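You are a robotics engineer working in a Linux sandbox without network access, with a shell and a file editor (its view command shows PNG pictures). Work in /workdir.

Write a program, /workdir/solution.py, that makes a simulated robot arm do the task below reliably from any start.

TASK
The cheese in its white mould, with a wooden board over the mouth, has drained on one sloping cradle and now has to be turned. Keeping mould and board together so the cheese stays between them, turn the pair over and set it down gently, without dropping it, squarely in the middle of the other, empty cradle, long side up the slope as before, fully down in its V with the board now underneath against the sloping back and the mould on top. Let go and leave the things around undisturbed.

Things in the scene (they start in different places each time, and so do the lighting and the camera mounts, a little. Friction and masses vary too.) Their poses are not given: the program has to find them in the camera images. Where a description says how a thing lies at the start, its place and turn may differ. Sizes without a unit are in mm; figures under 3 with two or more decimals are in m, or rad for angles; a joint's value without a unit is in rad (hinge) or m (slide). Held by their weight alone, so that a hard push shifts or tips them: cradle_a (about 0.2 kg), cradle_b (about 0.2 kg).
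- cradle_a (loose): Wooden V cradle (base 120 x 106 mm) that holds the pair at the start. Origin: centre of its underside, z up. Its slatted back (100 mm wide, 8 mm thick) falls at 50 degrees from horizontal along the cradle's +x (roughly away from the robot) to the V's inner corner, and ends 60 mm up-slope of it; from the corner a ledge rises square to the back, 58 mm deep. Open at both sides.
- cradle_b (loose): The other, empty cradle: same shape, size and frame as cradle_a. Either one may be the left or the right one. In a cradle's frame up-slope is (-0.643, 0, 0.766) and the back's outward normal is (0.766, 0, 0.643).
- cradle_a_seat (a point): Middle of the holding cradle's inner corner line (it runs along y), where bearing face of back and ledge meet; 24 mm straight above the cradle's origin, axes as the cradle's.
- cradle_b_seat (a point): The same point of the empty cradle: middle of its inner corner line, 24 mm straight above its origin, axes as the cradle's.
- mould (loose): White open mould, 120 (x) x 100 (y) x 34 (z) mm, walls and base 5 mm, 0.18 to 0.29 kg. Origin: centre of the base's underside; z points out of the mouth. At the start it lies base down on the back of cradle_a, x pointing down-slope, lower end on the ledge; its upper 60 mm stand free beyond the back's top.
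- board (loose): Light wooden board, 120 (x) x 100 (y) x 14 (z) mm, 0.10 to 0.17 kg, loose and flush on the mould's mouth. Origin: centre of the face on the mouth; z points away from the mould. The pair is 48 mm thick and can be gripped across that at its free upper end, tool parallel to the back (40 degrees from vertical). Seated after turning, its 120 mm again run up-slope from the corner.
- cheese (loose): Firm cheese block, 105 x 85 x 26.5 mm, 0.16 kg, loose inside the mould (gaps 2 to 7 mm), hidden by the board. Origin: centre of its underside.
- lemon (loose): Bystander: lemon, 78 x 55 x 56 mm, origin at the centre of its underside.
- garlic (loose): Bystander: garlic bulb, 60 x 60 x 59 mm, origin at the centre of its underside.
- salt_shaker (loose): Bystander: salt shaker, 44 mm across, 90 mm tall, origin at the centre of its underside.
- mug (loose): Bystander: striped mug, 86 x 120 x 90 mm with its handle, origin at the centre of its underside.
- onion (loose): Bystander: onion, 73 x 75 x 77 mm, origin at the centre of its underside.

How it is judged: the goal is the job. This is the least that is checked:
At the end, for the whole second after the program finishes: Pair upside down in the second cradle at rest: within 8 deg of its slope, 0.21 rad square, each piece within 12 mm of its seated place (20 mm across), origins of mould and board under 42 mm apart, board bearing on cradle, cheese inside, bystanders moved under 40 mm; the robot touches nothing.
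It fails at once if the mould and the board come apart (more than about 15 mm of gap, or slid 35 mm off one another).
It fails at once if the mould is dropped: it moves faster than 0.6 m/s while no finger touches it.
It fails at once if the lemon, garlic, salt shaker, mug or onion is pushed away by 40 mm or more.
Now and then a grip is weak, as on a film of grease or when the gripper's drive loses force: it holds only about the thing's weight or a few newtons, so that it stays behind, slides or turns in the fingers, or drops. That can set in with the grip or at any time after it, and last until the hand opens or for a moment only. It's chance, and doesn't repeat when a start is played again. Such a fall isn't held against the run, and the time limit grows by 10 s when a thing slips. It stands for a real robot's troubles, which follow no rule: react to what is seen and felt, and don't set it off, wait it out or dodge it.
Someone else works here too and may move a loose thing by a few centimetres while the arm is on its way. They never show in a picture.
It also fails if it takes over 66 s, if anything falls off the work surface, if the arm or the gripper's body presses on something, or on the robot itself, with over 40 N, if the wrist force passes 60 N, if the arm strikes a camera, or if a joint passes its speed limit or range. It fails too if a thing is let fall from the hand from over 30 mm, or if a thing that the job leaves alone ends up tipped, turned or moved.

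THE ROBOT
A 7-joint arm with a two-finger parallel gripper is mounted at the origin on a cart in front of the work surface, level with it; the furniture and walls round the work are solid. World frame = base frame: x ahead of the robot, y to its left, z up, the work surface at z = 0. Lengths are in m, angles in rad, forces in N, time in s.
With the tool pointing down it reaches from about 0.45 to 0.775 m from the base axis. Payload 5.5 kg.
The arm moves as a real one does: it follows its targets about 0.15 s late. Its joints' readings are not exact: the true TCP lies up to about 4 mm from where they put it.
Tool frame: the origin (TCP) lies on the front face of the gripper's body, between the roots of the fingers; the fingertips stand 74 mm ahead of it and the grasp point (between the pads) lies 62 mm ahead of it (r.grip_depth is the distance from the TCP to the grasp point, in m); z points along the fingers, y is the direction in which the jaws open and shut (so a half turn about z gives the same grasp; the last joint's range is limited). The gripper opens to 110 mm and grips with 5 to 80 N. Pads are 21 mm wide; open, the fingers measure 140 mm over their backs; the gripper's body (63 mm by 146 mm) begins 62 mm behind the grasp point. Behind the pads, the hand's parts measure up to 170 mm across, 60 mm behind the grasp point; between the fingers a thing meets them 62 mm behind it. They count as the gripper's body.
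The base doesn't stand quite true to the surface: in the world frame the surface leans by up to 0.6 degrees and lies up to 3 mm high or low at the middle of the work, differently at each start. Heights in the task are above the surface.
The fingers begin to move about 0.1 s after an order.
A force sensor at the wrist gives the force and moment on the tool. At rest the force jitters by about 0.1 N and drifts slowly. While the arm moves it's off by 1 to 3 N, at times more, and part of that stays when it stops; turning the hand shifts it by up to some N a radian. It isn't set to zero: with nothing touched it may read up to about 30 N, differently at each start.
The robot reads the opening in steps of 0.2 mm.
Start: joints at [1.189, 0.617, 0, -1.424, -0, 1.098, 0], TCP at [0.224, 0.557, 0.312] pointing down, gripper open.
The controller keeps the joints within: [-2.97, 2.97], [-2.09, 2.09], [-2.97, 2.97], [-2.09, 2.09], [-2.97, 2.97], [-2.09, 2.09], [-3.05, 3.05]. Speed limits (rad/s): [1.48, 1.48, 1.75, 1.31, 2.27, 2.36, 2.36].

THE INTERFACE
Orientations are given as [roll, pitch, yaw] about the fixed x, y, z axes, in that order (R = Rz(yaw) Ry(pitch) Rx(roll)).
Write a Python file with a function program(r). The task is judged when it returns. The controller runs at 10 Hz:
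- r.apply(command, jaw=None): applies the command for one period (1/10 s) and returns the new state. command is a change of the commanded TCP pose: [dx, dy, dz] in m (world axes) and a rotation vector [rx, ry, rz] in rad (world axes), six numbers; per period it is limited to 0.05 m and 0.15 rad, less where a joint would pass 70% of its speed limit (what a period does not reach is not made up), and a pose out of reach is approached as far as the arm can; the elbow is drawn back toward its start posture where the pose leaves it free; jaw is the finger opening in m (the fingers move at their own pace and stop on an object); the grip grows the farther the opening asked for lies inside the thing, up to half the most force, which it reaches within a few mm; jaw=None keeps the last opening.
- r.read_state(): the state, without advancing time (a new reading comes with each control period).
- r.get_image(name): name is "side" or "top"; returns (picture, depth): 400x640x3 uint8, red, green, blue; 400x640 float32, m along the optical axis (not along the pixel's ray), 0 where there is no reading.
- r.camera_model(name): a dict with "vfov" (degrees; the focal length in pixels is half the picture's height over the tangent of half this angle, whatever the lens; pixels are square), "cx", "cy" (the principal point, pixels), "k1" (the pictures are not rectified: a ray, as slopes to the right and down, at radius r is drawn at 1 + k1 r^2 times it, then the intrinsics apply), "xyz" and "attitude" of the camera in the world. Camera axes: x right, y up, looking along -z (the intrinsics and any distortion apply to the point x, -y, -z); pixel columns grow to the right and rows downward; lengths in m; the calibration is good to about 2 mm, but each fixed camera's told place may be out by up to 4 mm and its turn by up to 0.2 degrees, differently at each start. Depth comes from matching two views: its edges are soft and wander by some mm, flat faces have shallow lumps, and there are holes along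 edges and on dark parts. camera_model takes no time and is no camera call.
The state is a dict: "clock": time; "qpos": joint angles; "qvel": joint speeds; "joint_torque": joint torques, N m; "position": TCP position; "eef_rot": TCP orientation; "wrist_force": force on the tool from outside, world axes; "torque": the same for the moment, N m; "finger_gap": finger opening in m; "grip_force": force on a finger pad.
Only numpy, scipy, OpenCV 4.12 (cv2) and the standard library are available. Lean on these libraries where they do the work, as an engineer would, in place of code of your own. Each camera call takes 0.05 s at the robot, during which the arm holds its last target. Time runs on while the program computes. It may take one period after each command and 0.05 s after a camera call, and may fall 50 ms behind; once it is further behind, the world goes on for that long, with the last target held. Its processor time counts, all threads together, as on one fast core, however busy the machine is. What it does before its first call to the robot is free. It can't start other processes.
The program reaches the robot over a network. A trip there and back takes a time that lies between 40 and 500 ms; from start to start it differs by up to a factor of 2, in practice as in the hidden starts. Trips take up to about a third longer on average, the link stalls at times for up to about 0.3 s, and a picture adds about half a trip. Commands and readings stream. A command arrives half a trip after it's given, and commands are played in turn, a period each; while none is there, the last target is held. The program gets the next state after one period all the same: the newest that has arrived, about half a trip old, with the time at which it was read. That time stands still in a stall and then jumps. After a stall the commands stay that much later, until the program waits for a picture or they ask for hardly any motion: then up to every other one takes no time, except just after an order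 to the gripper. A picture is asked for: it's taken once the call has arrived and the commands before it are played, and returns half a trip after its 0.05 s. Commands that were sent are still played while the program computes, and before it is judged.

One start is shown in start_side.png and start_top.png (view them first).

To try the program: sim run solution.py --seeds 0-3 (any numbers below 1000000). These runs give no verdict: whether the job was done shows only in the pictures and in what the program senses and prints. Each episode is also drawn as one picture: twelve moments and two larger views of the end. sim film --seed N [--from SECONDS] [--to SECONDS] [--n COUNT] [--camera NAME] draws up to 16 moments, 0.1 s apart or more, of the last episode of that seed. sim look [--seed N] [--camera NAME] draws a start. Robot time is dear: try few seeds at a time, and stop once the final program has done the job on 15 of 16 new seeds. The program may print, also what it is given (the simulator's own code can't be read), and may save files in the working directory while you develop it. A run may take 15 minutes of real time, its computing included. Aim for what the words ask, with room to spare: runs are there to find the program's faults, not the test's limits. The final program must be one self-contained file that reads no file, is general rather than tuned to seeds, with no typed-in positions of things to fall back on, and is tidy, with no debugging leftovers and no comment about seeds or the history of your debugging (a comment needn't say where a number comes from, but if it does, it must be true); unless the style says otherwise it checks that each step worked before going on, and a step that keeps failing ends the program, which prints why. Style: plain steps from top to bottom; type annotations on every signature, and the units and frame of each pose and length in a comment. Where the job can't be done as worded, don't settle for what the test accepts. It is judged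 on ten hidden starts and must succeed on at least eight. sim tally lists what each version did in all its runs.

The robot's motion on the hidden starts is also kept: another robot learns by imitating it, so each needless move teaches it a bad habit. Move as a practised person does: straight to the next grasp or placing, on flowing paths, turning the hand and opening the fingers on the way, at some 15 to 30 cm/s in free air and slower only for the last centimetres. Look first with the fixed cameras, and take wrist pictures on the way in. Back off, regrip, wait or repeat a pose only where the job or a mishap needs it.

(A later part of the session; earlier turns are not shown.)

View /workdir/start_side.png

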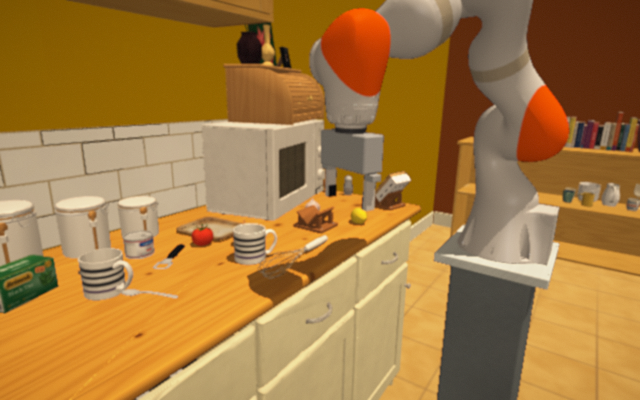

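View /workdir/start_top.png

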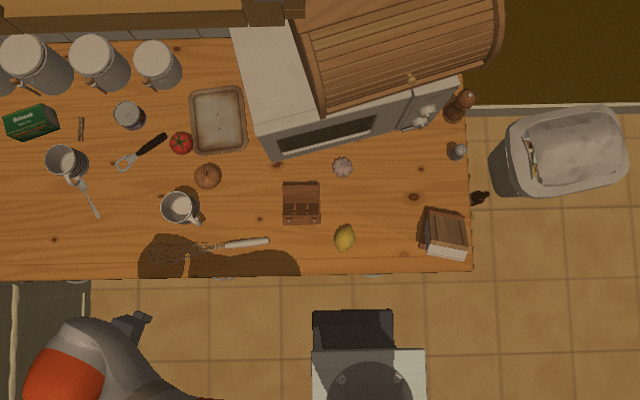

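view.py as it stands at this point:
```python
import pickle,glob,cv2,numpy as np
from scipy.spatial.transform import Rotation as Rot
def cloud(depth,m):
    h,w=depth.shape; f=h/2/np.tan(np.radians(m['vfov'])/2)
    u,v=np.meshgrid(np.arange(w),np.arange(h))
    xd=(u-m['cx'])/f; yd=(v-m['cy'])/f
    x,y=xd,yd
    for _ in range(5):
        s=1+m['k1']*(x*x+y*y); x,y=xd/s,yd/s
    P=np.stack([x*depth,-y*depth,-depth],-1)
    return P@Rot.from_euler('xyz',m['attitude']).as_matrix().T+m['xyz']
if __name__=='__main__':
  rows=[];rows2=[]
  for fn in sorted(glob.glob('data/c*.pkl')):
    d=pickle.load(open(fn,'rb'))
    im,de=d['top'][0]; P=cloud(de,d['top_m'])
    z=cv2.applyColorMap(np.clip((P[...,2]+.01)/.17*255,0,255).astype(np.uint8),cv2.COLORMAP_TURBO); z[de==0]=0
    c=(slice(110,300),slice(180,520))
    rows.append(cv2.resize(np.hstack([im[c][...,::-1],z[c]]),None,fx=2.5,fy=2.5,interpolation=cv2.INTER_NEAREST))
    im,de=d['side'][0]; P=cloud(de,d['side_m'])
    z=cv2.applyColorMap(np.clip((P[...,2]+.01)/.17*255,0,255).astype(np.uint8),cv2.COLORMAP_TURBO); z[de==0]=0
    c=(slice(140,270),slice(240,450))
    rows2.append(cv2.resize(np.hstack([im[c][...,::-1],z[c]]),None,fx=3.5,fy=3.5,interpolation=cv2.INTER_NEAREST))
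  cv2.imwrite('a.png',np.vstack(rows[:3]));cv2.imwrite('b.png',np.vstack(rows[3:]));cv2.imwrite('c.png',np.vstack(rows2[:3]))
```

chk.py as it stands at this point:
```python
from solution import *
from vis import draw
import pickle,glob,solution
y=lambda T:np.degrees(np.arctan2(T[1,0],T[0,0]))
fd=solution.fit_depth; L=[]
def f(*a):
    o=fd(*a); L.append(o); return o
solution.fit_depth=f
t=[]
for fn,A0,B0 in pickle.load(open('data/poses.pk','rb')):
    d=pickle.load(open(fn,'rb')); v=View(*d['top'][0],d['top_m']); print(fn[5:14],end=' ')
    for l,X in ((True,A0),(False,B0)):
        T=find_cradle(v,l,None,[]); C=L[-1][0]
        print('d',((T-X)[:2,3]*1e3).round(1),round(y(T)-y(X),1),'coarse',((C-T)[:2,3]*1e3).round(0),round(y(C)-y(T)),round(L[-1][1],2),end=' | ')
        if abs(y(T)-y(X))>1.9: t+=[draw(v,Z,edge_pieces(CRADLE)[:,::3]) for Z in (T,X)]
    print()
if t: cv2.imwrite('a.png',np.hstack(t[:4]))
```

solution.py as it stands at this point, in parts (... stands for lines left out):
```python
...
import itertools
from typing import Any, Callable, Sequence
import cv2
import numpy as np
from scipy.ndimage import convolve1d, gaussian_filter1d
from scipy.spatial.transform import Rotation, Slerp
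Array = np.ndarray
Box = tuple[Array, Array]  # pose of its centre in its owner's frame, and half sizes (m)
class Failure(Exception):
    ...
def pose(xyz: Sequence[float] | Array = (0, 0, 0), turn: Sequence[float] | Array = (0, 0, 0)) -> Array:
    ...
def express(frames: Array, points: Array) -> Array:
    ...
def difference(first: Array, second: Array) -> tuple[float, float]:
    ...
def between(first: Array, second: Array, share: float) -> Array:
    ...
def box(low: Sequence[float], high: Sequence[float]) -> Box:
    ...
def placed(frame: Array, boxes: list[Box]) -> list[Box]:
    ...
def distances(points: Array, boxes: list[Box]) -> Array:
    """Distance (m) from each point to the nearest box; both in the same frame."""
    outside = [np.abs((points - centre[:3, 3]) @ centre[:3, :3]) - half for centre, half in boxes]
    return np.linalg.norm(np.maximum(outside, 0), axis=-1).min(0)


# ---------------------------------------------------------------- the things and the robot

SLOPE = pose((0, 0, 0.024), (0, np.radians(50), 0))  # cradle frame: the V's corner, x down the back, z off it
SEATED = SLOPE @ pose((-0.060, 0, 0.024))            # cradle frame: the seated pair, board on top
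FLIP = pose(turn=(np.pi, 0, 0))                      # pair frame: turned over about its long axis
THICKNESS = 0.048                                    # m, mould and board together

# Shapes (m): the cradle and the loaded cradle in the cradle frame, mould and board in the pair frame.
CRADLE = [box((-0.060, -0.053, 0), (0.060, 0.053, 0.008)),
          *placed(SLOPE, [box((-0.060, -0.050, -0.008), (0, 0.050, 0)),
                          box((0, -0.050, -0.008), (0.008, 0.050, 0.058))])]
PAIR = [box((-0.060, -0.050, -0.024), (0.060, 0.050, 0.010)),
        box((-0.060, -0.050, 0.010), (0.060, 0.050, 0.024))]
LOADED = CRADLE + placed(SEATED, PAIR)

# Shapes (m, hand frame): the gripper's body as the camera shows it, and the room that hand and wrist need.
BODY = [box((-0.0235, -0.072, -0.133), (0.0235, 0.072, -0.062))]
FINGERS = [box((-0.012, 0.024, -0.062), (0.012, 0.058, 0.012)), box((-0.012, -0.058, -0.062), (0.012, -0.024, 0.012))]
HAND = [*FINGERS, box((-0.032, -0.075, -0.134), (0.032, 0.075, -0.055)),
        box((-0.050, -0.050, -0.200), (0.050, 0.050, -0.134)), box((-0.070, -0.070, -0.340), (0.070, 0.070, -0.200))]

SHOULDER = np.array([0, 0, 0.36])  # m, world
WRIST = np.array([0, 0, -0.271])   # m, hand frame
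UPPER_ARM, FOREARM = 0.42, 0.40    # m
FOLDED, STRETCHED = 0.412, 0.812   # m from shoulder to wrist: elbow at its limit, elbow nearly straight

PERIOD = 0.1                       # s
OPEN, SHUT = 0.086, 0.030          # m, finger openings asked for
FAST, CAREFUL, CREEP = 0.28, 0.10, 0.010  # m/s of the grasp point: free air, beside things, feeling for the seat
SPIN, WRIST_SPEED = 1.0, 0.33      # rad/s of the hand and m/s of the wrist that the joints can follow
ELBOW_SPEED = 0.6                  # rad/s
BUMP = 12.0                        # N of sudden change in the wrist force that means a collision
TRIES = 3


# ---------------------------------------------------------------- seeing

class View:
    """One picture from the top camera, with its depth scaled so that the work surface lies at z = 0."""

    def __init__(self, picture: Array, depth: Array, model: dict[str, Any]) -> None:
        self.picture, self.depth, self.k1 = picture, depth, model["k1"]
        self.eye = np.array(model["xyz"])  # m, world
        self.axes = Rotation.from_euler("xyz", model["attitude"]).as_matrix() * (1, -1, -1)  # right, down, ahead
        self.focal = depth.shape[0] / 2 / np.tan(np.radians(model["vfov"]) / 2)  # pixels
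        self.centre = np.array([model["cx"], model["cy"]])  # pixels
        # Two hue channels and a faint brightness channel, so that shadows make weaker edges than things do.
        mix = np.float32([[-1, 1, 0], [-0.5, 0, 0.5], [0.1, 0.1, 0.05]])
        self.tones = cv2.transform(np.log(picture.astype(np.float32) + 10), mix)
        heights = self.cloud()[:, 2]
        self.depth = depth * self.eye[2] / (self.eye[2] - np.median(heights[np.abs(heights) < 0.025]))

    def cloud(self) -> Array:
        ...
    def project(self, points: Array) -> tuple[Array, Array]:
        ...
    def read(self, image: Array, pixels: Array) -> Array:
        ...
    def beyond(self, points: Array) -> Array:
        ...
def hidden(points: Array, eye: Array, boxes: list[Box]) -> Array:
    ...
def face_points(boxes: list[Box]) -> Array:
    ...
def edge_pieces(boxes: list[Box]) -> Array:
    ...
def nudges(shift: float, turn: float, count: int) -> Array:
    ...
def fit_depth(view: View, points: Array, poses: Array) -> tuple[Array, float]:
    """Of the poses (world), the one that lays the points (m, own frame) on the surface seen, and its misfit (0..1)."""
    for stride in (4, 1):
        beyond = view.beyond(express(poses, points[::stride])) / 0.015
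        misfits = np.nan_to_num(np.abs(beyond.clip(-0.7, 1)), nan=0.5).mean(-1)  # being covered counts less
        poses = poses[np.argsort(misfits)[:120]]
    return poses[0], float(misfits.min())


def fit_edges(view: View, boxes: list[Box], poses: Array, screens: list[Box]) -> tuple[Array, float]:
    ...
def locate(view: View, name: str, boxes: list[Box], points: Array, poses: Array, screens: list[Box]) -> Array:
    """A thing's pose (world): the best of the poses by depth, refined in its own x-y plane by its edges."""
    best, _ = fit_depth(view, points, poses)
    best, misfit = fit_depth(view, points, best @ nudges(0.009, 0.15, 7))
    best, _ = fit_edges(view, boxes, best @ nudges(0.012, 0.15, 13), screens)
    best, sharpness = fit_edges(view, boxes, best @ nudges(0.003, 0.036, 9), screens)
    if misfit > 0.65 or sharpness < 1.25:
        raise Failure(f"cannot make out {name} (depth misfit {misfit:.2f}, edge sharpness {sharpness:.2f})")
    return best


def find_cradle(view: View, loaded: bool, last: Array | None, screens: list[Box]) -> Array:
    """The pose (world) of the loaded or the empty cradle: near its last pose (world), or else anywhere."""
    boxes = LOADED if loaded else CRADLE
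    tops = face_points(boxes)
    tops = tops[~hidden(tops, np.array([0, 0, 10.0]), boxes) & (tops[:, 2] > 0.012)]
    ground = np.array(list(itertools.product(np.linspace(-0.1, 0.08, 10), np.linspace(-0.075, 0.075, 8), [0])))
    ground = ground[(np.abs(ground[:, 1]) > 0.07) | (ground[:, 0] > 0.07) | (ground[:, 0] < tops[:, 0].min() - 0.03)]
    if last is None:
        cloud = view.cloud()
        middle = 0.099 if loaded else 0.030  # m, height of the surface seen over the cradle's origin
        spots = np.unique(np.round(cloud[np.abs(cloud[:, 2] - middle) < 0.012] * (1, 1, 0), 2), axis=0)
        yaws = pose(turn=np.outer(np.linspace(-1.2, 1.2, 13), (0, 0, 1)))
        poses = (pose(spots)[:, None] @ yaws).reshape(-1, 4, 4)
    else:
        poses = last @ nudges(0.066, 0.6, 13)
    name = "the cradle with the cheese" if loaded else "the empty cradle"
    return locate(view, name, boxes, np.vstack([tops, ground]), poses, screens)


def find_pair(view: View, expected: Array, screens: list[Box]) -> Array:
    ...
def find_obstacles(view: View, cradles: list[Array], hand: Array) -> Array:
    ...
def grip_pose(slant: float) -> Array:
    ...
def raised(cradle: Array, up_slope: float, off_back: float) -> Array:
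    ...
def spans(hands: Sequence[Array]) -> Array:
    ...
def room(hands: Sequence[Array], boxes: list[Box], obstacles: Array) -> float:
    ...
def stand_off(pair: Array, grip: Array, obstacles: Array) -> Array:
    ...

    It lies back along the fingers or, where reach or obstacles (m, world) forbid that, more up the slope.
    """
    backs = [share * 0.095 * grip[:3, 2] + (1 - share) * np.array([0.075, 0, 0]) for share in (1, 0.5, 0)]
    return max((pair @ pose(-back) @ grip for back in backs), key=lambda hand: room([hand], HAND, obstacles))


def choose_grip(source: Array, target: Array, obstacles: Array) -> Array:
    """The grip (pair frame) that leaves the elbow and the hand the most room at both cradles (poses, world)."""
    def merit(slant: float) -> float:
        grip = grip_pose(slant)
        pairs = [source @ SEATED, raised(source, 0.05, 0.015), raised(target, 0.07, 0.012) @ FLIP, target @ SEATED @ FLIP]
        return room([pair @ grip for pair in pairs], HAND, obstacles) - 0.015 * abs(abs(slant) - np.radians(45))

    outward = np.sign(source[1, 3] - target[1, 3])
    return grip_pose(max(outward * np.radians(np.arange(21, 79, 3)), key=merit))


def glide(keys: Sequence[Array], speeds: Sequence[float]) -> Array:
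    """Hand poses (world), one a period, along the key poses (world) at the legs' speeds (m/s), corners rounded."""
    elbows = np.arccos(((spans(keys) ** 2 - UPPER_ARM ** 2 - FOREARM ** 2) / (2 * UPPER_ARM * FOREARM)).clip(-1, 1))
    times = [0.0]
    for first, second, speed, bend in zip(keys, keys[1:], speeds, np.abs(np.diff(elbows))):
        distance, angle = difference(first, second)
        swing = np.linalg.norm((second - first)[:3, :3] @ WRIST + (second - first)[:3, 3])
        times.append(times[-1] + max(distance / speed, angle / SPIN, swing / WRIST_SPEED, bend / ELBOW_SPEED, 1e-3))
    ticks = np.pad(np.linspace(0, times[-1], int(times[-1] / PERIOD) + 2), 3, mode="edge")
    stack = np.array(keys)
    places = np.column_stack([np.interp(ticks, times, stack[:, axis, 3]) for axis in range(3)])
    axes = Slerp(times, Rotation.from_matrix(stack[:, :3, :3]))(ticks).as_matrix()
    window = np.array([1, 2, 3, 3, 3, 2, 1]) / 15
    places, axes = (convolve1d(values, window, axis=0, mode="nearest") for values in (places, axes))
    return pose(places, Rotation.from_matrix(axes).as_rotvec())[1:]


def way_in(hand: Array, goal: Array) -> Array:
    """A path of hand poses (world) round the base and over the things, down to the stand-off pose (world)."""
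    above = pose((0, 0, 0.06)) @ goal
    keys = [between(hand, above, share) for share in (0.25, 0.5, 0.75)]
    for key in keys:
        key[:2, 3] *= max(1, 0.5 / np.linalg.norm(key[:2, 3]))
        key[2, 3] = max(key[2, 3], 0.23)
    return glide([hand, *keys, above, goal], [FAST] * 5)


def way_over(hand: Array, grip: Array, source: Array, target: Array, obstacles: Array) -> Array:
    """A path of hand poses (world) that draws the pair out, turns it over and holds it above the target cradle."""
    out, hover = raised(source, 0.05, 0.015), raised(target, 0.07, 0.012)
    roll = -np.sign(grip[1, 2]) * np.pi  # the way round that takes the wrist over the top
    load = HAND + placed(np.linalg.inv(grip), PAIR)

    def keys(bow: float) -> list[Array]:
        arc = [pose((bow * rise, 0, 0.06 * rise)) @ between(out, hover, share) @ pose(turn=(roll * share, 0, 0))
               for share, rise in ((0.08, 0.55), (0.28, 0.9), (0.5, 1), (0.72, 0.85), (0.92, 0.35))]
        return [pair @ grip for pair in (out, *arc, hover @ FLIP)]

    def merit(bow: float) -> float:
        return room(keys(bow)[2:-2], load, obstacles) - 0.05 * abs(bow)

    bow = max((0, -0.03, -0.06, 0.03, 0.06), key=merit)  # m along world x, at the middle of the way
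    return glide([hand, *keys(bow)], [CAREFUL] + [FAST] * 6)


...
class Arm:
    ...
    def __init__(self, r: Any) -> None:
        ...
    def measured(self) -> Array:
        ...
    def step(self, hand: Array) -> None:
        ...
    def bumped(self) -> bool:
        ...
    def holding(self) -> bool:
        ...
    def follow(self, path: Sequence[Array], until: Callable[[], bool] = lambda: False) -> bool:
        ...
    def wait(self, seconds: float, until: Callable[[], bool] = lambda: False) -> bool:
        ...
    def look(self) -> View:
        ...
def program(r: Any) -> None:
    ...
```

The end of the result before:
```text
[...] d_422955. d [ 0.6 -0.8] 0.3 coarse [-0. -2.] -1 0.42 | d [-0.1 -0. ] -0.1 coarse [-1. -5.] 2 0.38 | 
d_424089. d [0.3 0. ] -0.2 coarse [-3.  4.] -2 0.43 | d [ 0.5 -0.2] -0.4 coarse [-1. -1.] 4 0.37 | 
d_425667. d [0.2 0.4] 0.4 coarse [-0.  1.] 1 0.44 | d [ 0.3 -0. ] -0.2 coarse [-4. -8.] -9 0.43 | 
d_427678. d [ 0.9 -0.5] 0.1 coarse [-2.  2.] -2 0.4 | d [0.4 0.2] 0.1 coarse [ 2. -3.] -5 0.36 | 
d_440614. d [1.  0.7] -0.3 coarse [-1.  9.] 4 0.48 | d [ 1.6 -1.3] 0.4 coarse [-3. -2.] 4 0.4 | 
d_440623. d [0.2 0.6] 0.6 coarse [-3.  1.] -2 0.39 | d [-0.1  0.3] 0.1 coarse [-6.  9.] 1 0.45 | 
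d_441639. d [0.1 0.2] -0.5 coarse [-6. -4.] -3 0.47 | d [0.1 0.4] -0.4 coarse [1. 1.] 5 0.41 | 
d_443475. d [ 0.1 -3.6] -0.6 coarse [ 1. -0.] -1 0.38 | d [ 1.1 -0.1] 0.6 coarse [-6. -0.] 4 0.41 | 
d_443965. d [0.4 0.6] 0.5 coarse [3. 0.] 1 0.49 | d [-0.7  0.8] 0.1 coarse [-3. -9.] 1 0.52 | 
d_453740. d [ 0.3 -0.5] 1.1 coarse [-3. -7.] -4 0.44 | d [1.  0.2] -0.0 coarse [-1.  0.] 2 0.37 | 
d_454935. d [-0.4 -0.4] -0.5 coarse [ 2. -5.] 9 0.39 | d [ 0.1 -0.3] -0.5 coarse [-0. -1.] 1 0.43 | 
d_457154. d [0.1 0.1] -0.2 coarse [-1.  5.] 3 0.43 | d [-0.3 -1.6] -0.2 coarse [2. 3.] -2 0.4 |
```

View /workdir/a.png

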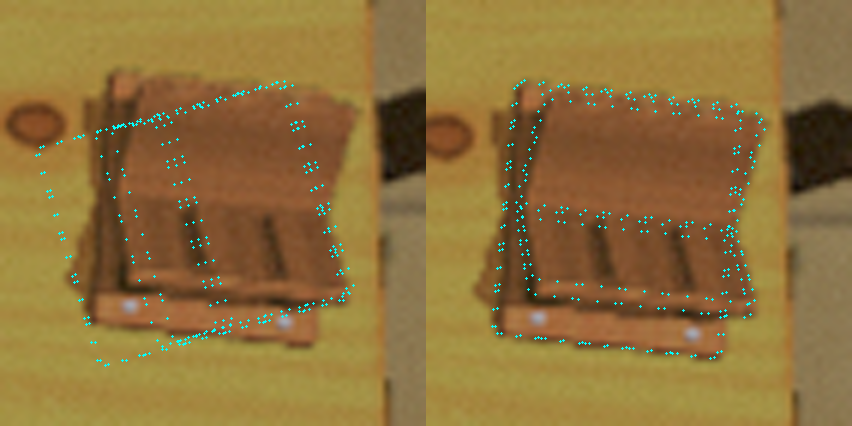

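```bash
cd /workdir; cat > ed.py <<'E'
class Ed:
    def __init__(s,fn='solution.py'): s.fn=fn; s.s=open(fn).read()
    def rep(s,a,b):
        assert a in s.s,a
        s.s=s.s.replace(a,b)
    def cut(s,a,b,new):
        i=s.s.index(a); j=s.s.index(b,i) if b else len(s.s); s.s=s.s[:i]+new+s.s[j:]
    def save(s): open(s.fn,'w').write(s.s)
E
python3 - <<'E'
from ed import Ed
e=Ed()
e.cut('    ground = np.array','    if last is None','')
e.rep('np.vstack([tops, ground])','tops')
e.rep('''    for stride in (4, 1):
        beyond = view.beyond(express(poses, points[::stride])) / 0.015''','''    for sample in (np.random.default_rng(0).permutation(points)[:24], points):
        beyond = view.beyond(express(poses, sample)) / 0.015''')
e.rep('[:120]','[:400]')
e.rep('0.099 if loaded else 0.030','0.099 if loaded else 0.033')
e.save()
E
cat > chk.py <<'E'
from solution import *
import pickle,glob,solution,time
y=lambda T:np.degrees(np.arctan2(T[1,0],T[0,0]))
fd=solution.fit_depth;fe=solution.fit_edges; L=[];E=[]
def f(*a):
    o=fd(*a); L.append(o); return o
def g(*a):
    o=fe(*a); E.append(o); return o
solution.fit_depth=f;solution.fit_edges=g
rng=np.random.default_rng(1)
for fn,A0,B0 in pickle.load(open('data/poses.pk','rb')):
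    d=pickle.load(open(fn,'rb')); v=View(*d['top'][0],d['top_m']); print(fn[5:14],end=' ')
    for l,X in ((True,A0),(False,B0)):
        t=time.process_time();T=find_cradle(v,l,None,[]); C=L[-1][0];t=time.process_time()-t
        print('d',((T-X)[:2,3]*1e3).round(0),round(y(T)-y(X),1),'coarse',((C-T)[:2,3]*1e3).round(0),round(y(C)-y(T)),round(L[-1][1],2),round(E[-1][1],2),end=' ')
        o=np.array([difference(T,find_cradle(v,l,T@pose([*rng.uniform(-.04,.04,2),0],[0,0,rng.uniform(-.3,.3)]),[])) for _ in range(8)])
        print('re %.1f %.1f t%.2f'%(o[:,0].max()*1e3,np.degrees(o[:,1].max()),t),end=' | ')
    print()
E
export OMP_NUM_THREADS=1 OPENBLAS_NUM_THREADS=1; python3 chk.py
```

```text
c0_432336 d [0. 0.] 0.3 coarse [-3. -6.] 3 0.46 2.19 re 0.5 0.3 t0.10 | d [-0. -0.] 0.2 coarse [-3. -3.] -4 0.51 1.9 re 0.6 0.4 t0.07 | 
c1_457779 d [ 1. -0.] 0.7 coarse [-5. -3.] -2 0.42 1.87 re 0.7 1.2 t0.10 | d [ 3. -0.] 0.1 coarse [-4.  2.] -2 0.47 1.69 re 7.1 0.8 t0.08 | 
c2_444288 d [-1. -0.] -0.5 coarse [3. 6.] 0 0.45 2.31 re 0.9 0.2 t0.08 | d [-0.  0.] -0.0 coarse [-2. -6.] -1 0.49 1.72 re 0.5 0.5 t0.09 | 
c3_428330 d [0. 1.] -0.1 coarse [3. 4.] 4 0.46 2.15 re 0.6 0.3 t0.09 | d [-0. -0.] 0.5 coarse [ 0. -4.] -3 0.6 1.71 re 0.8 0.5 t0.08 | 
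c4_422131 d [ 0. -0.] -0.7 coarse [-5. -5.] 0 0.5 2.12 re 0.7 0.3 t0.07 | d [ 0. -0.] -0.3 coarse [ 1. -2.] 4 0.42 1.98 re 0.7 0.5 t0.06 | 
c5_456214 d [0. 0.] -0.4 coarse [-2.  4.] -2 0.46 2.27 re 0.4 0.3 t0.06 | d [0. 1.] 0.7 coarse [-3. -6.] -4 0.46 2.0 re 1.1 0.7 t0.05 | 
d_404091. d [-2.  3.] -0.5 coarse [-2. -7.] 1 0.49 2.02 re 0.4 0.4 t0.07 | d [ 0. -0.] -0.4 coarse [0. 1.] 3 0.5 1.9 re 0.7 0.6 t0.06 | 
d_415520. d [0. 0.] -0.2 coarse [-4. -1.] -2 0.42 2.16 re 0.7 0.5 t0.07 | d [1. 0.] 0.3 coarse [-2.  1.] -3 0.45 1.97 re 0.8 0.4 t0.06 | 
d_417882. d [0. 1.] 0.2 coarse [-5. -1.] -1 0.5 1.88 re 24.3 0.6 t0.08 | d [0. 0.] 0.3 coarse [-5. -2.] -1 0.45 1.74 re 0.7 0.6 t0.06 | 
d_418211. d [ 1. -1.] 0.1 coarse [ 2. -2.] -1 0.45 2.07 re 0.4 0.3 t0.08 | d [0. 1.] 0.3 coarse [ -6. -10.] -5 0.5 1.82 re 0.8 0.6 t0.07 | 
d_418500. d [-0.  0.] -0.2 coarse [-2.  3.] 3 0.48 2.27 re 0.5 0.7 t0.06 | d [-1.  1.] 0.1 coarse [ 0. -2.] 0 0.44 1.56 re 0.6 0.6 t0.06 | 
d_421802. d [-0. -0.] 0.2 coarse [-2. -1.] -4 0.49 2.14 re 0.9 0.4 t0.08 | 
Traceback (most recent call last):
  File "/workdir/chk.py", line 14, in <module>
    t=time.process_time();T=find_cradle(v,l,None,[]); C=L[-1][0];t=time.process_time()-t
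                            ~~~~~~~~~~~^^^^^^^^^^^^^
  File "/workdir/solution.py", line 251, in find_cradle
    return locate(view, name, boxes, tops, poses, screens)
  File "/workdir/solution.py", line 233, in locate
    raise Failure(f"cannot make out {name} (depth misfit {misfit:.2f}, edge sharpness {sharpness:.2f})")
solution.Failure: cannot make out the empty cradle (depth misfit 0.63, edge sharpness 1.24)
```

```bash
cd /workdir; cat > dd.py <<'E'
from solution import *
import pickle
T=[]
for fn,A0,B0 in pickle.load(open('data/poses.pk','rb')):
    if fn[5:13] not in ('d_421802','c3_42833','d_417882','c1_45777'): continue
    d=pickle.load(open(fn,'rb')); v=View(*d['top'][0],d['top_m']); X=(A0 if '417882' in fn else B0).copy(); X[2,3]=0
    bx=LOADED if '417882' in fn else CRADLE
    tops=face_points(bx); tops=tops[~hidden(tops,np.array([0,0,10.]),bx)&(tops[:,2]>.012)]
    b=v.beyond(express(X,tops)); print(fn,len(tops),np.nanmedian(b).round(4),np.isnan(b).mean().round(2),fit_depth(v,tops,X[None])[1])
    if bx is CRADLE: print([(round(x,3),round(np.nanmean(b[np.isclose(tops[:,0],x)])*1e3)) for x in np.unique(tops[:,0].round(9)).tolist()])
    c=np.rint(v.project(X[:3,3])[0]).astype(int); s=np.s_[c[1]-40:c[1]+40,c[0]-40:c[0]+40]
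    from view import cloud
    z=cloud(v.depth,d['top_m'])[...,2][s]; im=cv2.applyColorMap(np.clip((z+.02)/.12*255,0,255).astype(np.uint8),cv2.COLORMAP_TURBO); im[v.depth[s]==0]=0
    im=cv2.resize(im,None,fx=5,fy=5,interpolation=0)
    for p in v.project(express(X,tops))[0]: cv2.circle(im,tuple(np.rint((p-c+40.5)*5).astype(int)),1,(255,255,255),-1)
    T.append(im)
cv2.imwrite('a.png',np.hstack(T))
E
python3 dd.py
```

View /workdir/a.png

```text
data/c1_457779.pkl 88 0.0049 0.06 0.4717612783757883
[(-0.042, 27), (-0.037, 37), (-0.034, 6), (-0.027, 22), (-0.024, 6), (-0.018, 21), (-0.014, -1), (-0.008, 7), (-0.005, 1), (0.001, 1), (0.009, 0), (0.012, 3), (0.019, 0), (0.022, 15), (0.029, 2), (0.032, 13), (0.039, 7), (0.042, 24), (0.047, 22)]
data/c3_428330.pkl 88 0.0093 0.08 0.6113383931801727
[(-0.042, 28), (-0.037, 34), (-0.034, 12), (-0.027, 22), (-0.024, 7), (-0.018, 9), (-0.014, 5), (-0.008, 5), (-0.005, 2), (0.001, 3), (0.009, 9), (0.012, 16), (0.019, 11), (0.022, 22), (0.029, 14), (0.032, 27), (0.039, 11), (0.042, 35), (0.047, 23)]
data/d_417882.pkl 160 0.0081 0.05 0.6259953705672843
data/d_421802.pkl 88 0.0144 0.05 0.7889341135619468
[(-0.042, 21), (-0.037, 36), (-0.034, 17), (-0.027, 21), (-0.024, 18), (-0.018, 23), (-0.014, 19), (-0.008, 20), (-0.005, 12), (0.001, 12), (0.009, 11), (0.012, 17), (0.019, 11), (0.022, 22), (0.029, 9), (0.032, 41), (0.039, 11), (0.042, 23), (0.047, 23)]
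```

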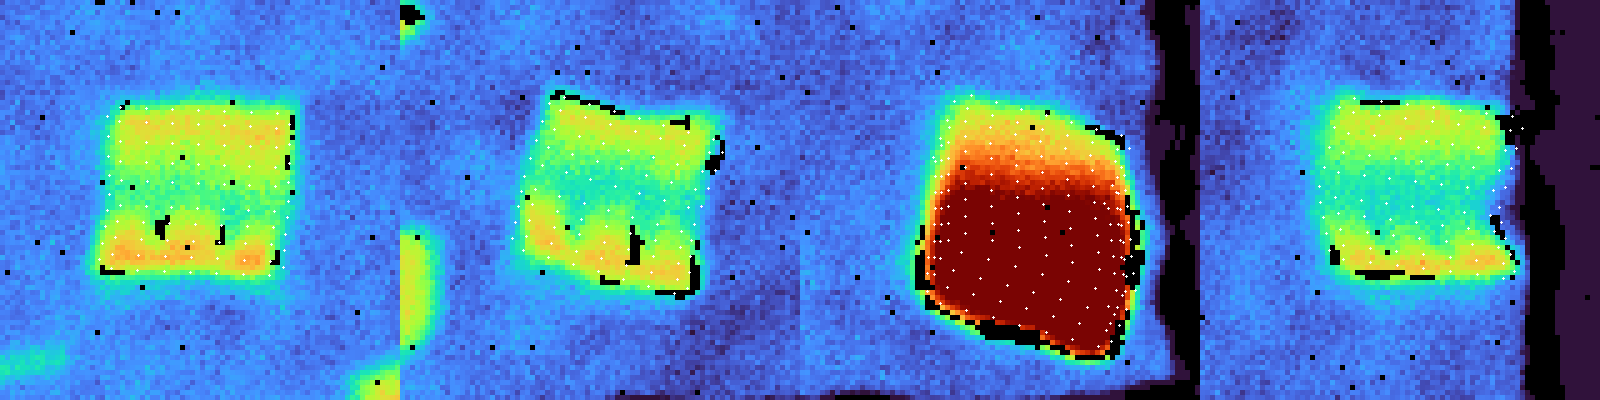

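```bash
cd /workdir; python3 - <<'E'
from ed import Ed
e=Ed()
e.cut('        heights = self.cloud()','\n    def cloud','''        cloud, plane = self.cloud(), np.zeros(3)
        basis = np.c_[self.project(cloud)[0], np.ones(len(cloud))]
        for band in (0.025, 0.012, 0.008):  # m, how near to the plane a point must be to count as work surface
            flat = np.abs(cloud[:, 2] - basis @ plane) < band
            plane = np.linalg.lstsq(basis[flat], cloud[flat, 2], rcond=None)[0]
        rows, columns = np.ogrid[:depth.shape[0], :depth.shape[1]]
        self.depth = depth * self.eye[2] / (self.eye[2] - plane[0] * columns - plane[1] * rows - plane[2])
''')
e.rep("(tops[:, 2] > 0.012)]","(tops[:, 2] > 0.012) & (np.abs(tops[:, 1]) < 0.049)]")
e.rep('depth scaled so','depth levelled so')
e.save()
E
export OMP_NUM_THREADS=1 OPENBLAS_NUM_THREADS=1; python3 chk.py
```

```text
c0_432336 d [ 0. -0.] 0.3 coarse [-4. -2.] 0 0.3 2.19 re 0.5 0.5 t0.11 | d [-0. -0.] -0.2 coarse [-4. -2.] -1 0.46 1.89 re 0.5 0.7 t0.06 | 
c1_457779 d [ 1. -1.] 0.0 coarse [-5.  0.] 1 0.34 1.87 re 0.9 0.6 t0.09 | d [0. 0.] 0.1 coarse [-2. -1.] -5 0.4 1.69 re 10.0 0.7 t0.07 | 
c2_444288 d [-0. -0.] -0.5 coarse [ 4. 10.] 0 0.35 2.3 re 0.4 0.6 t0.05 | d [-0.  0.] -0.5 coarse [ 1. -3.] 3 0.42 1.72 re 0.6 0.7 t0.05 | 
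c3_428330 d [1. 0.] 0.3 coarse [1. 2.] 6 0.33 2.15 re 0.7 0.5 t0.06 | d [ 0. -0.] 0.0 coarse [ 1. -2.] -2 0.49 1.71 re 0.4 1.1 t0.05 | 
c4_422131 d [-0. -0.] -0.6 coarse [-1. -4.] -3 0.36 2.13 re 0.6 0.5 t0.09 | d [ 0. -1.] -0.9 coarse [-2. -1.] 2 0.4 1.97 re 1.3 1.0 t0.05 | 
c5_456214 d [0. 0.] -0.4 coarse [-2.  4.] -2 0.34 2.27 re 0.6 0.6 t0.06 | d [0. 1.] 0.3 coarse [-2. -2.] -4 0.4 2.01 re 0.7 0.3 t0.06 | 
d_404091. d [-2.  3.] -0.5 coarse [ 1. -1.] 3 0.34 2.01 re 0.5 0.4 t0.07 | d [-0. -0.] 0.1 coarse [1. 2.] 6 0.43 1.9 re 1.0 0.4 t0.05 | 
d_415520. d [ 0. -0.] -0.1 coarse [-5.  0.] -2 0.35 2.16 re 0.5 0.5 t0.09 | d [1. 0.] 0.3 coarse [-2.  1.] -3 0.4 1.97 re 0.8 0.3 t0.07 | 
d_417882. d [-0.  1.] 0.6 coarse [-3. -6.] 1 0.38 1.88 re 0.5 0.5 t0.09 | d [0. 0.] 0.3 coarse [-5. -2.] -1 0.44 1.74 re 0.7 0.6 t0.05 | 
d_418211. d [ 1. -1.] 0.1 coarse [-0. -8.] -3 0.38 2.05 re 0.8 0.5 t0.07 | d [0. 0.] -0.2 coarse [-5.  1.] 1 0.43 1.81 re 0.7 0.5 t0.08 | 
d_418500. d [-1. -0.] -0.2 coarse [ 1. -7.] 3 0.34 2.28 re 0.9 0.7 t0.04 | d [-1.  1.] 0.1 coarse [-1. -4.] 0 0.39 1.55 re 0.5 0.6 t0.07 | 
d_421802. d [-0.  0.] 0.2 coarse [-2. -1.] 4 0.41 2.14 re 0.5 0.6 t0.10 | d [-0.  2.] 0.3 coarse [ -4. -10.] 4 0.53 1.72 re 0.8 0.3 t0.08 | 
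d_422955. d [ 1. -1.] 0.3 coarse [-2. -8.] -3 0.33 2.07 re 0.5 0.4 t0.08 | d [-0. -0.] -0.1 coarse [-1. -5.] 2 0.39 1.88 re 1.1 2.1 t0.05 | 
d_424089. d [0. 0.] -0.2 coarse [-3.  4.] -2 0.35 2.11 re 0.7 0.5 t0.09 | d [ 1. -0.] -0.4 coarse [-1. -1.] 4 0.41 1.49 re 0.7 0.6 t0.07 | 
d_425667. d [0. 0.] 0.4 coarse [ 2. -6.] 6 0.35 2.15 re 0.6 0.2 t0.10 | d [-0. -1.] -0.2 coarse [-1.  2.] 2 0.47 1.92 re 0.6 0.5 t0.07 | 
d_427678. d [ 1. -1.] -0.5 coarse [-4.  6.] -2 0.3 2.09 re 0.5 1.0 t0.09 | d [0. 0.] 0.1 coarse [ 2. -3.] -5 0.38 2.11 re 2.7 0.6 t0.09 | 
d_440614. d [1. 1.] 0.2 coarse [-1. -1.] 4 0.46 2.21 re 0.6 0.8 t0.08 | d [ 1. -2.] -0.1 coarse [-4. -4.] -7 0.42 1.83 re 0.8 0.6 t0.08 | 
d_440623. d [0. 1.] 0.6 coarse [-0.  1.] 1 0.31 2.21 re 0.8 0.4 t0.07 | d [-0. -0.] 0.1 coarse [-4. -7.] 1 0.43 1.58 re 7.1 0.7 t0.07 | 
d_441639. d [0. 0.] -0.1 coarse [-2.  1.] -1 0.33 2.06 re 0.5 0.6 t0.09 | d [0. 0.] -0.5 coarse [ 2. -2.] 8 0.45 1.86 re 0.7 0.8 t0.05 | 
d_443475. d [ 1. -3.] -0.1 coarse [-1.  3.] 1 0.31 1.98 re 0.6 0.5 t0.06 | d [ 1. -0.] 0.8 coarse [-5. -3.] -2 0.43 1.77 re 0.8 0.4 t0.05 | 
d_443965. d [0. 0.] 0.6 coarse [ 0. -7.] -2 0.39 2.21 re 0.7 0.7 t0.06 | d [-0.  1.] -0.5 coarse [-2. -2.] 7 0.42 1.66 re 0.8 1.2 t0.05 | 
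d_453740. d [-0. -1.] 0.6 coarse [1. 8.] -3 0.34 2.08 re 0.7 0.6 t0.06 | d [1. 0.] -0.0 coarse [-1.  0.] 5 0.39 1.68 re 0.7 0.5 t0.05 | 
d_454935. d [-0. -1.] -0.5 coarse [ 0. -6.] 6 0.33 2.01 re 0.5 0.8 t0.06 | d [ 0. -0.] -0.5 coarse [-1. -1.] -1 0.48 1.97 re 0.6 0.7 t0.05 | 
d_457154. d [-0.  0.] -0.2 coarse [-2. -4.] 0 0.36 2.19 re 0.6 0.4 t0.06 | d [-0. -2.] -0.2 coarse [2. 3.] -2 0.41 1.56 re 2.7 0.8 t0.06 |
```

```bash
cd /workdir; python3 - <<'E'
from ed import Ed
e=Ed()
e.cut('    best, _ = fit_edges(view, boxes, best @ nudges(0.012','    if misfit','''    for grid in (nudges(0.014, 0.16, 13), nudges(0.010, 0.10, 13), nudges(0.002, 0.024, 9)):
        best, sharpness = fit_edges(view, boxes, best @ grid, screens)
''')
e.cut('def choose_grip','def glide(','''def hover(cradle: Array, grip: Array, obstacles: Array) -> Array:
    """The pair's pose (world) just clear of the cradle (world): up the slope, or more upright where reach is short.

    The grip is the hand's pose in the frame of the pair as it lies there, z off the back.
    """
    poses = [raised(cradle, up_slope, off_back) for up_slope, off_back in ((0.07, 0.012), (0.055, 0.03), (0.045, 0.042))]
    return max(poses, key=lambda pair: min(room([pair @ grip], HAND, obstacles), 0.012))


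def choose_grip(source: Array, target: Array, obstacles: Array) -> Array:
    """The grip (pair frame) that leaves the elbow and the hand the most room at both cradles (poses, world)."""
    def merit(slant: float) -> float:
        grip = grip_pose(slant)
        hands = [raised(cradle, *lift) @ flip @ grip
                 for cradle, flip in ((source, np.eye(4)), (target, FLIP)) for lift in ((0, 0), (0.055, 0.03))]
        return room(hands, HAND, obstacles) - 0.015 * abs(abs(slant) - np.radians(48))

    outward = np.sign(source[1, 3] - target[1, 3])
    return grip_pose(max(outward * np.radians(np.arange(21, 79, 3)), key=merit))


''')
e.rep("out, hover = raised(source, 0.05, 0.015), raised(target, 0.07, 0.012)","out, over = hover(source, grip, obstacles), hover(target, FLIP @ grip, obstacles)")
e.rep("between(out, hover, share)","between(out, over, share)");e.rep("*arc, hover @ FLIP","*arc, over @ FLIP")
e.rep("glide([hand, *keys(bow)], [CAREFUL] + [FAST] * 6)","glide([hand, between(hand, out @ grip, 0.4), *keys(bow)], [CAREFUL, 2 * CAREFUL] + [FAST] * 6)")
e.rep("pose((bow * rise, 0, 0.06 * rise))","pose((bow * rise, 0, 0.05 * rise))")
e.rep("key[:2, 3] *= max(1, 0.5 / np.linalg.norm(key[:2, 3]))","wrist = express(key, WRIST[None])[0, :2]\n        key[:2, 3] += wrist * max(0, 0.46 / np.linalg.norm(wrist) - 1)")
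e.save()
E
export OMP_NUM_THREADS=1 OPENBLAS_NUM_THREADS=1; python3 chk.py | grep -o 're [0-9. ]*' | tr '\n' ' '; echo; python3 plan_test.py
cat solution.py wrap.txt > dev.py; sim run dev.py --seeds 0-1
```

```text
re 0.5 0.3  re 0.7 1.0  re 0.6 0.8  re 8.3 1.1  re 0.4 0.5  re 0.5 0.3  re 0.8 0.6  re 0.7 0.6  re 0.6 0.9  re 1.1 1.1  re 1.5 0.8  re 0.7 0.5  re 0.6 0.3  re 0.4 0.6  re 0.5 0.3  re 0.9 0.5  re 0.6 0.4  re 0.4 0.7  re 0.4 0.3  re 0.6 0.4  re 0.6 0.4  re 0.6 0.5  re 0.4 0.5  re 4.0 3.3  re 0.6 0.5  re 0.4 0.4  re 0.4 0.7  re 0.4 0.4  re 0.4 0.4  re 0.7 0.3  re 0.5 0.6  re 0.6 0.6  re 0.4 0.3  re 0.4 0.3  re 0.5 0.3  re 0.4 0.3  re 0.6 0.5  re 0.4 0.7  re 0.5 0.4  re 0.5 0.4  re 0.6 0.5  re 0.5 0.6  re 0.4 0.5  re 0.5 0.7  re 0.5 0.6  re 2.7 0.6  re 0.6 0.5  re 0.7 1.0  
c0_432336 t0.23 1946 slant -54 fold [36, 66, 35, 168, 166] clr [119, 128, 66, 42, 33, 18] 40 41 v 0.46 3 qmax [1.15 0.49 1.99 1.25 1.61 0.67] q6min 0.86
c1_457779 t0.28 1986 slant -48 fold [35, 110, 76, 156, 187] clr [127, 175, 63, 58, 34, 18] 43 43 v 0.44 0 qmax [1.1  0.49 1.99 1.35 1.56 0.71] q6min 0.81
c2_444288 t0.25 1918 slant  48 fold [118, 118, 160, 131, 116] clr [87, 84, 50, 45, 34, 18] 25 39 v 0.44 0 qmax [1.17 0.48 1.47 1.12 1.59 0.15] q6min 1.1
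c3_428330 t0.29 1899 slant  69 fold [33, 8, 8, 19, 37] clr [43, 6, 0, 81, 28, 32] 26 43 v 0.46 3 qmax [1.62 0.42 2.03 1.51 2.19 0.62] q6min 1.1
c4_422131 t0.23 1924 slant -57 fold [29, 39, 39, 79, 71] clr [119, 142, 34, 32, 33, 18] 45 45 v 0.48 0 qmax [1.35 0.54 2.01 1.82 1.73 0.75] q6min 0.71
c5_456214 t0.24 1969 slant  48 fold [190, 180, 48, 48, 83] clr [90, 63, 60, 154, 34, 18] 23 45 v 0.37 0 qmax [1.09 0.5  1.95 1.56 1.38 0.41] q6min 0.99
d_404091. t0.21 1887 slant -48 fold [39, 158, 79, 79, 116] clr [126, 116, 51, 79, 34, 18] 43 44 v 0.43 3 qmax [1.04 0.53 1.98 1.32 1.55 0.68] q6min 0.83
d_415520. t0.29 2046 slant -48 fold [43, 192, 108, 109, 146] clr [98, 57, 43, 57, 34, 18] 41 45 v 0.43 3 qmax [1.06 0.52 1.96 1.4  1.42 0.6 ] q6min 0.82
d_417882. t0.30 1902 slant -51 fold [30, 67, 32, 133, 107] clr [123, 178, 60, 48, 34, 18] 44 46 v 0.45 3 qmax [1.22 0.52 2.   1.44 1.56 0.74] q6min 0.78
d_418211. t0.29 1970 slant -48 fold [41, 158, 125, 128, 89] clr [121, 111, 49, 48, 34, 18] 42 42 v 0.43 3 qmax [1.22 0.44 1.97 1.43 1.61 0.63] q6min 0.81
d_418500. t0.20 1969 slant  60 fold [150, 115, 25, 25, 71] clr [133, 110, 50, 94, 33, 18] 21 45 v 0.4 0 qmax [1.08 0.49 2.02 1.49 1.56 0.51] q6min 1.1
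d_421802. t0.24 2068 slant  48 fold [40, 41, 59, 111, 146] clr [79, 54, 49, 165, 21, 18] 24 43 v 0.45 0 qmax [1.36 0.45 1.82 1.3  1.9  0.37] q6min 1.07
d_422955. t0.22 1941 slant -54 fold [40, 178, 28, 28, 70] clr [105, 74, 48, 47, 33, 18] 43 46 v 0.42 0 qmax [1.11 0.54 2.01 1.34 1.54 0.66] q6min 0.81
d_424089. t0.22 1919 slant  63 fold [65, 35, 16, 16, 64] clr [62, 25, 26, 57, 27, 18] 24 42 v 0.4 0 qmax [1.48 0.43 2.04 1.49 1.9  0.53] q6min 1.1
d_425667. t0.23 2016 slant  48 fold [186, 188, 105, 106, 142] clr [76, 42, 43, 130, 34, 18] 21 44 v 0.39 0 qmax [1.1  0.47 1.78 1.42 1.38 0.3 ] q6min 1.03
d_427678. t0.21 1962 slant -63 fold [40, 184, 23, 24, 70] clr [115, 100, 51, 105, 34, 18] 42 46 v 0.43 0 qmax [1.13 0.5  2.02 1.33 1.65 0.7 ] q6min 0.86
d_440614. t0.22 1959 slant  48 fold [178, 178, 154, 154, 191] clr [89, 60, 61, 104, 34, 18] 23 43 v 0.41 0 qmax [1.12 0.48 1.62 1.35 1.38 0.19] q6min 1.09
d_440623. t0.20 1994 slant  48 fold [135, 120, 92, 103, 139] clr [115, 86, 68, 116, 34, 18] 23 42 v 0.41 0 qmax [1.03 0.51 1.82 1.31 1.45 0.36] q6min 0.93
d_441639. t0.28 1919 slant -63 fold [34, 49, 31, 80, 81] clr [116, 89, 46, 13, 34, 18] 42 46 v 0.45 3 qmax [1.38 0.47 2.   1.41 1.63 0.71] q6min 0.83
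d_443475. t0.21 1957 slant -48 fold [33, 56, 25, 25, 60] clr [123, 162, 64, 92, 34, 18] 43 48 v 0.45 0 qmax [1.03 0.65 2.02 1.61 1.42 0.67] q6min 0.63
d_443965. t0.23 1912 slant  48 fold [154, 154, 106, 77, 50] clr [88, 57, 36, 12, 34, 18] 23 43 v 0.42 0 qmax [1.29 0.48 1.48 1.   1.69 0.29] q6min 1.1
d_453740. t0.24 2014 slant -54 fold [37, 63, 30, 133, 89] clr [119, 113, 66, 54, 33, 18] 40 41 v 0.46 3 qmax [1.25 0.46 2.   1.4  1.66 0.64] q6min 0.83
d_454935. t0.22 1834 slant -48 fold [43, 181, 142, 142, 179] clr [123, 134, 89, 42, 34, 18] 42 44 v 0.43 3 qmax [1.09 0.48 1.96 1.2  1.61 0.65] q6min 0.87
d_457154. t0.22 1913 slant  60 fold [78, 78, 22, 22, 67] clr [53, 39, 39, 120, 33, 18] 23 42 v 0.44 0 qmax [1.3  0.49 2.03 1.43 1.88 0.54] q6min 1.1
seed 0: stopped at 12.70 s: the force at the wrist passed 60 N (12.7 s, 0.34 s of it while the program computed)
  peaks (forces smoothed over 0.04 s; joint_speed as a share of its limit): {'wrist_N': 60.5, 'joint_speed': 0.48}
  printed:
    id 444288
    t0.4 cradle with th [562.3 111.5   0. ] yaw -28.7 d0.35 e2.31 cam [0. 0.] 0.00
    t0.4 empty cradle [ 682.9 -136.5    0. ] yaw 9.0 d0.42 e1.73 cam [0. 0.] 0.00
    t3.5 cradle with th [561.7 109.4   0. ] yaw -28.5 d0.37 e2.34 cam [-1.  -2.5] 2.23
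    t3.6 empty cradle [ 681.5 -139.3    0. ] yaw 9.0 d0.46 e1.73 cam [-1.  -2.5] 2.23
    t10.0 mould and boar [ 621.8 -148.   151.4] yaw 8.9 d0.42 e2.19 cam [-2. -2.] 2.35
    t10.0 empty cradle [ 681.4 -138.8    0. ] yaw 9.6 d0.53 e1.63 cam [-2. -2.] 2.35
seed 1: ran (18.73 s, 0.53 s of it while the program computed)
  peaks (forces smoothed over 0.04 s; joint_speed as a share of its limit): {'wrist_N': 58.51, 'joint_speed': 0.48}
  printed:
    id 457779
    t0.4 cradle with th [ 521.7 -189.9    0. ] yaw -6.9 d0.34 e1.87 cam [0. 0.] 0.00
    t0.4 empty cradle [549.9 208.4   0. ] yaw -3.3 d0.40 e1.69 cam [0. 0.] 0.00
    t5.3 cradle with th [ 524.7 -194.4    0. ] yaw -7.5 d0.36 e1.85 cam [ 3.  -4.5] 2.64
    t5.3 empty cradle [552.3 204.3   0. ] yaw -3.7 d0.41 e1.70 cam [ 3.  -4.5] 2.64
    t12.2 mould and boar [495.2 210.4 148. ] yaw -3.7 d0.42 e3.48 cam [ 3.5 -3.5] 2.67
    t12.2 empty cradle [557.2 207.5   0. ] yaw -7.8 d0.53 e1.91 cam [ 3.5 -3.5] 2.67
    t17.3 cradle with th [557.4 209.1   0. ] yaw -7.8 d0.37 e2.49 cam [ 3.5 -3. ] 2.42
    t17.3 mould and boar [537.7 212.   85.1] yaw -7.8 d0.41 e3.20 cam [ 3.5 -3. ] 2.42
seed 0 drawn, picture: /workdir/pics/film_27_0.png
seed 1 drawn, picture: /workdir/pics/film_27_1.png
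2 run
```

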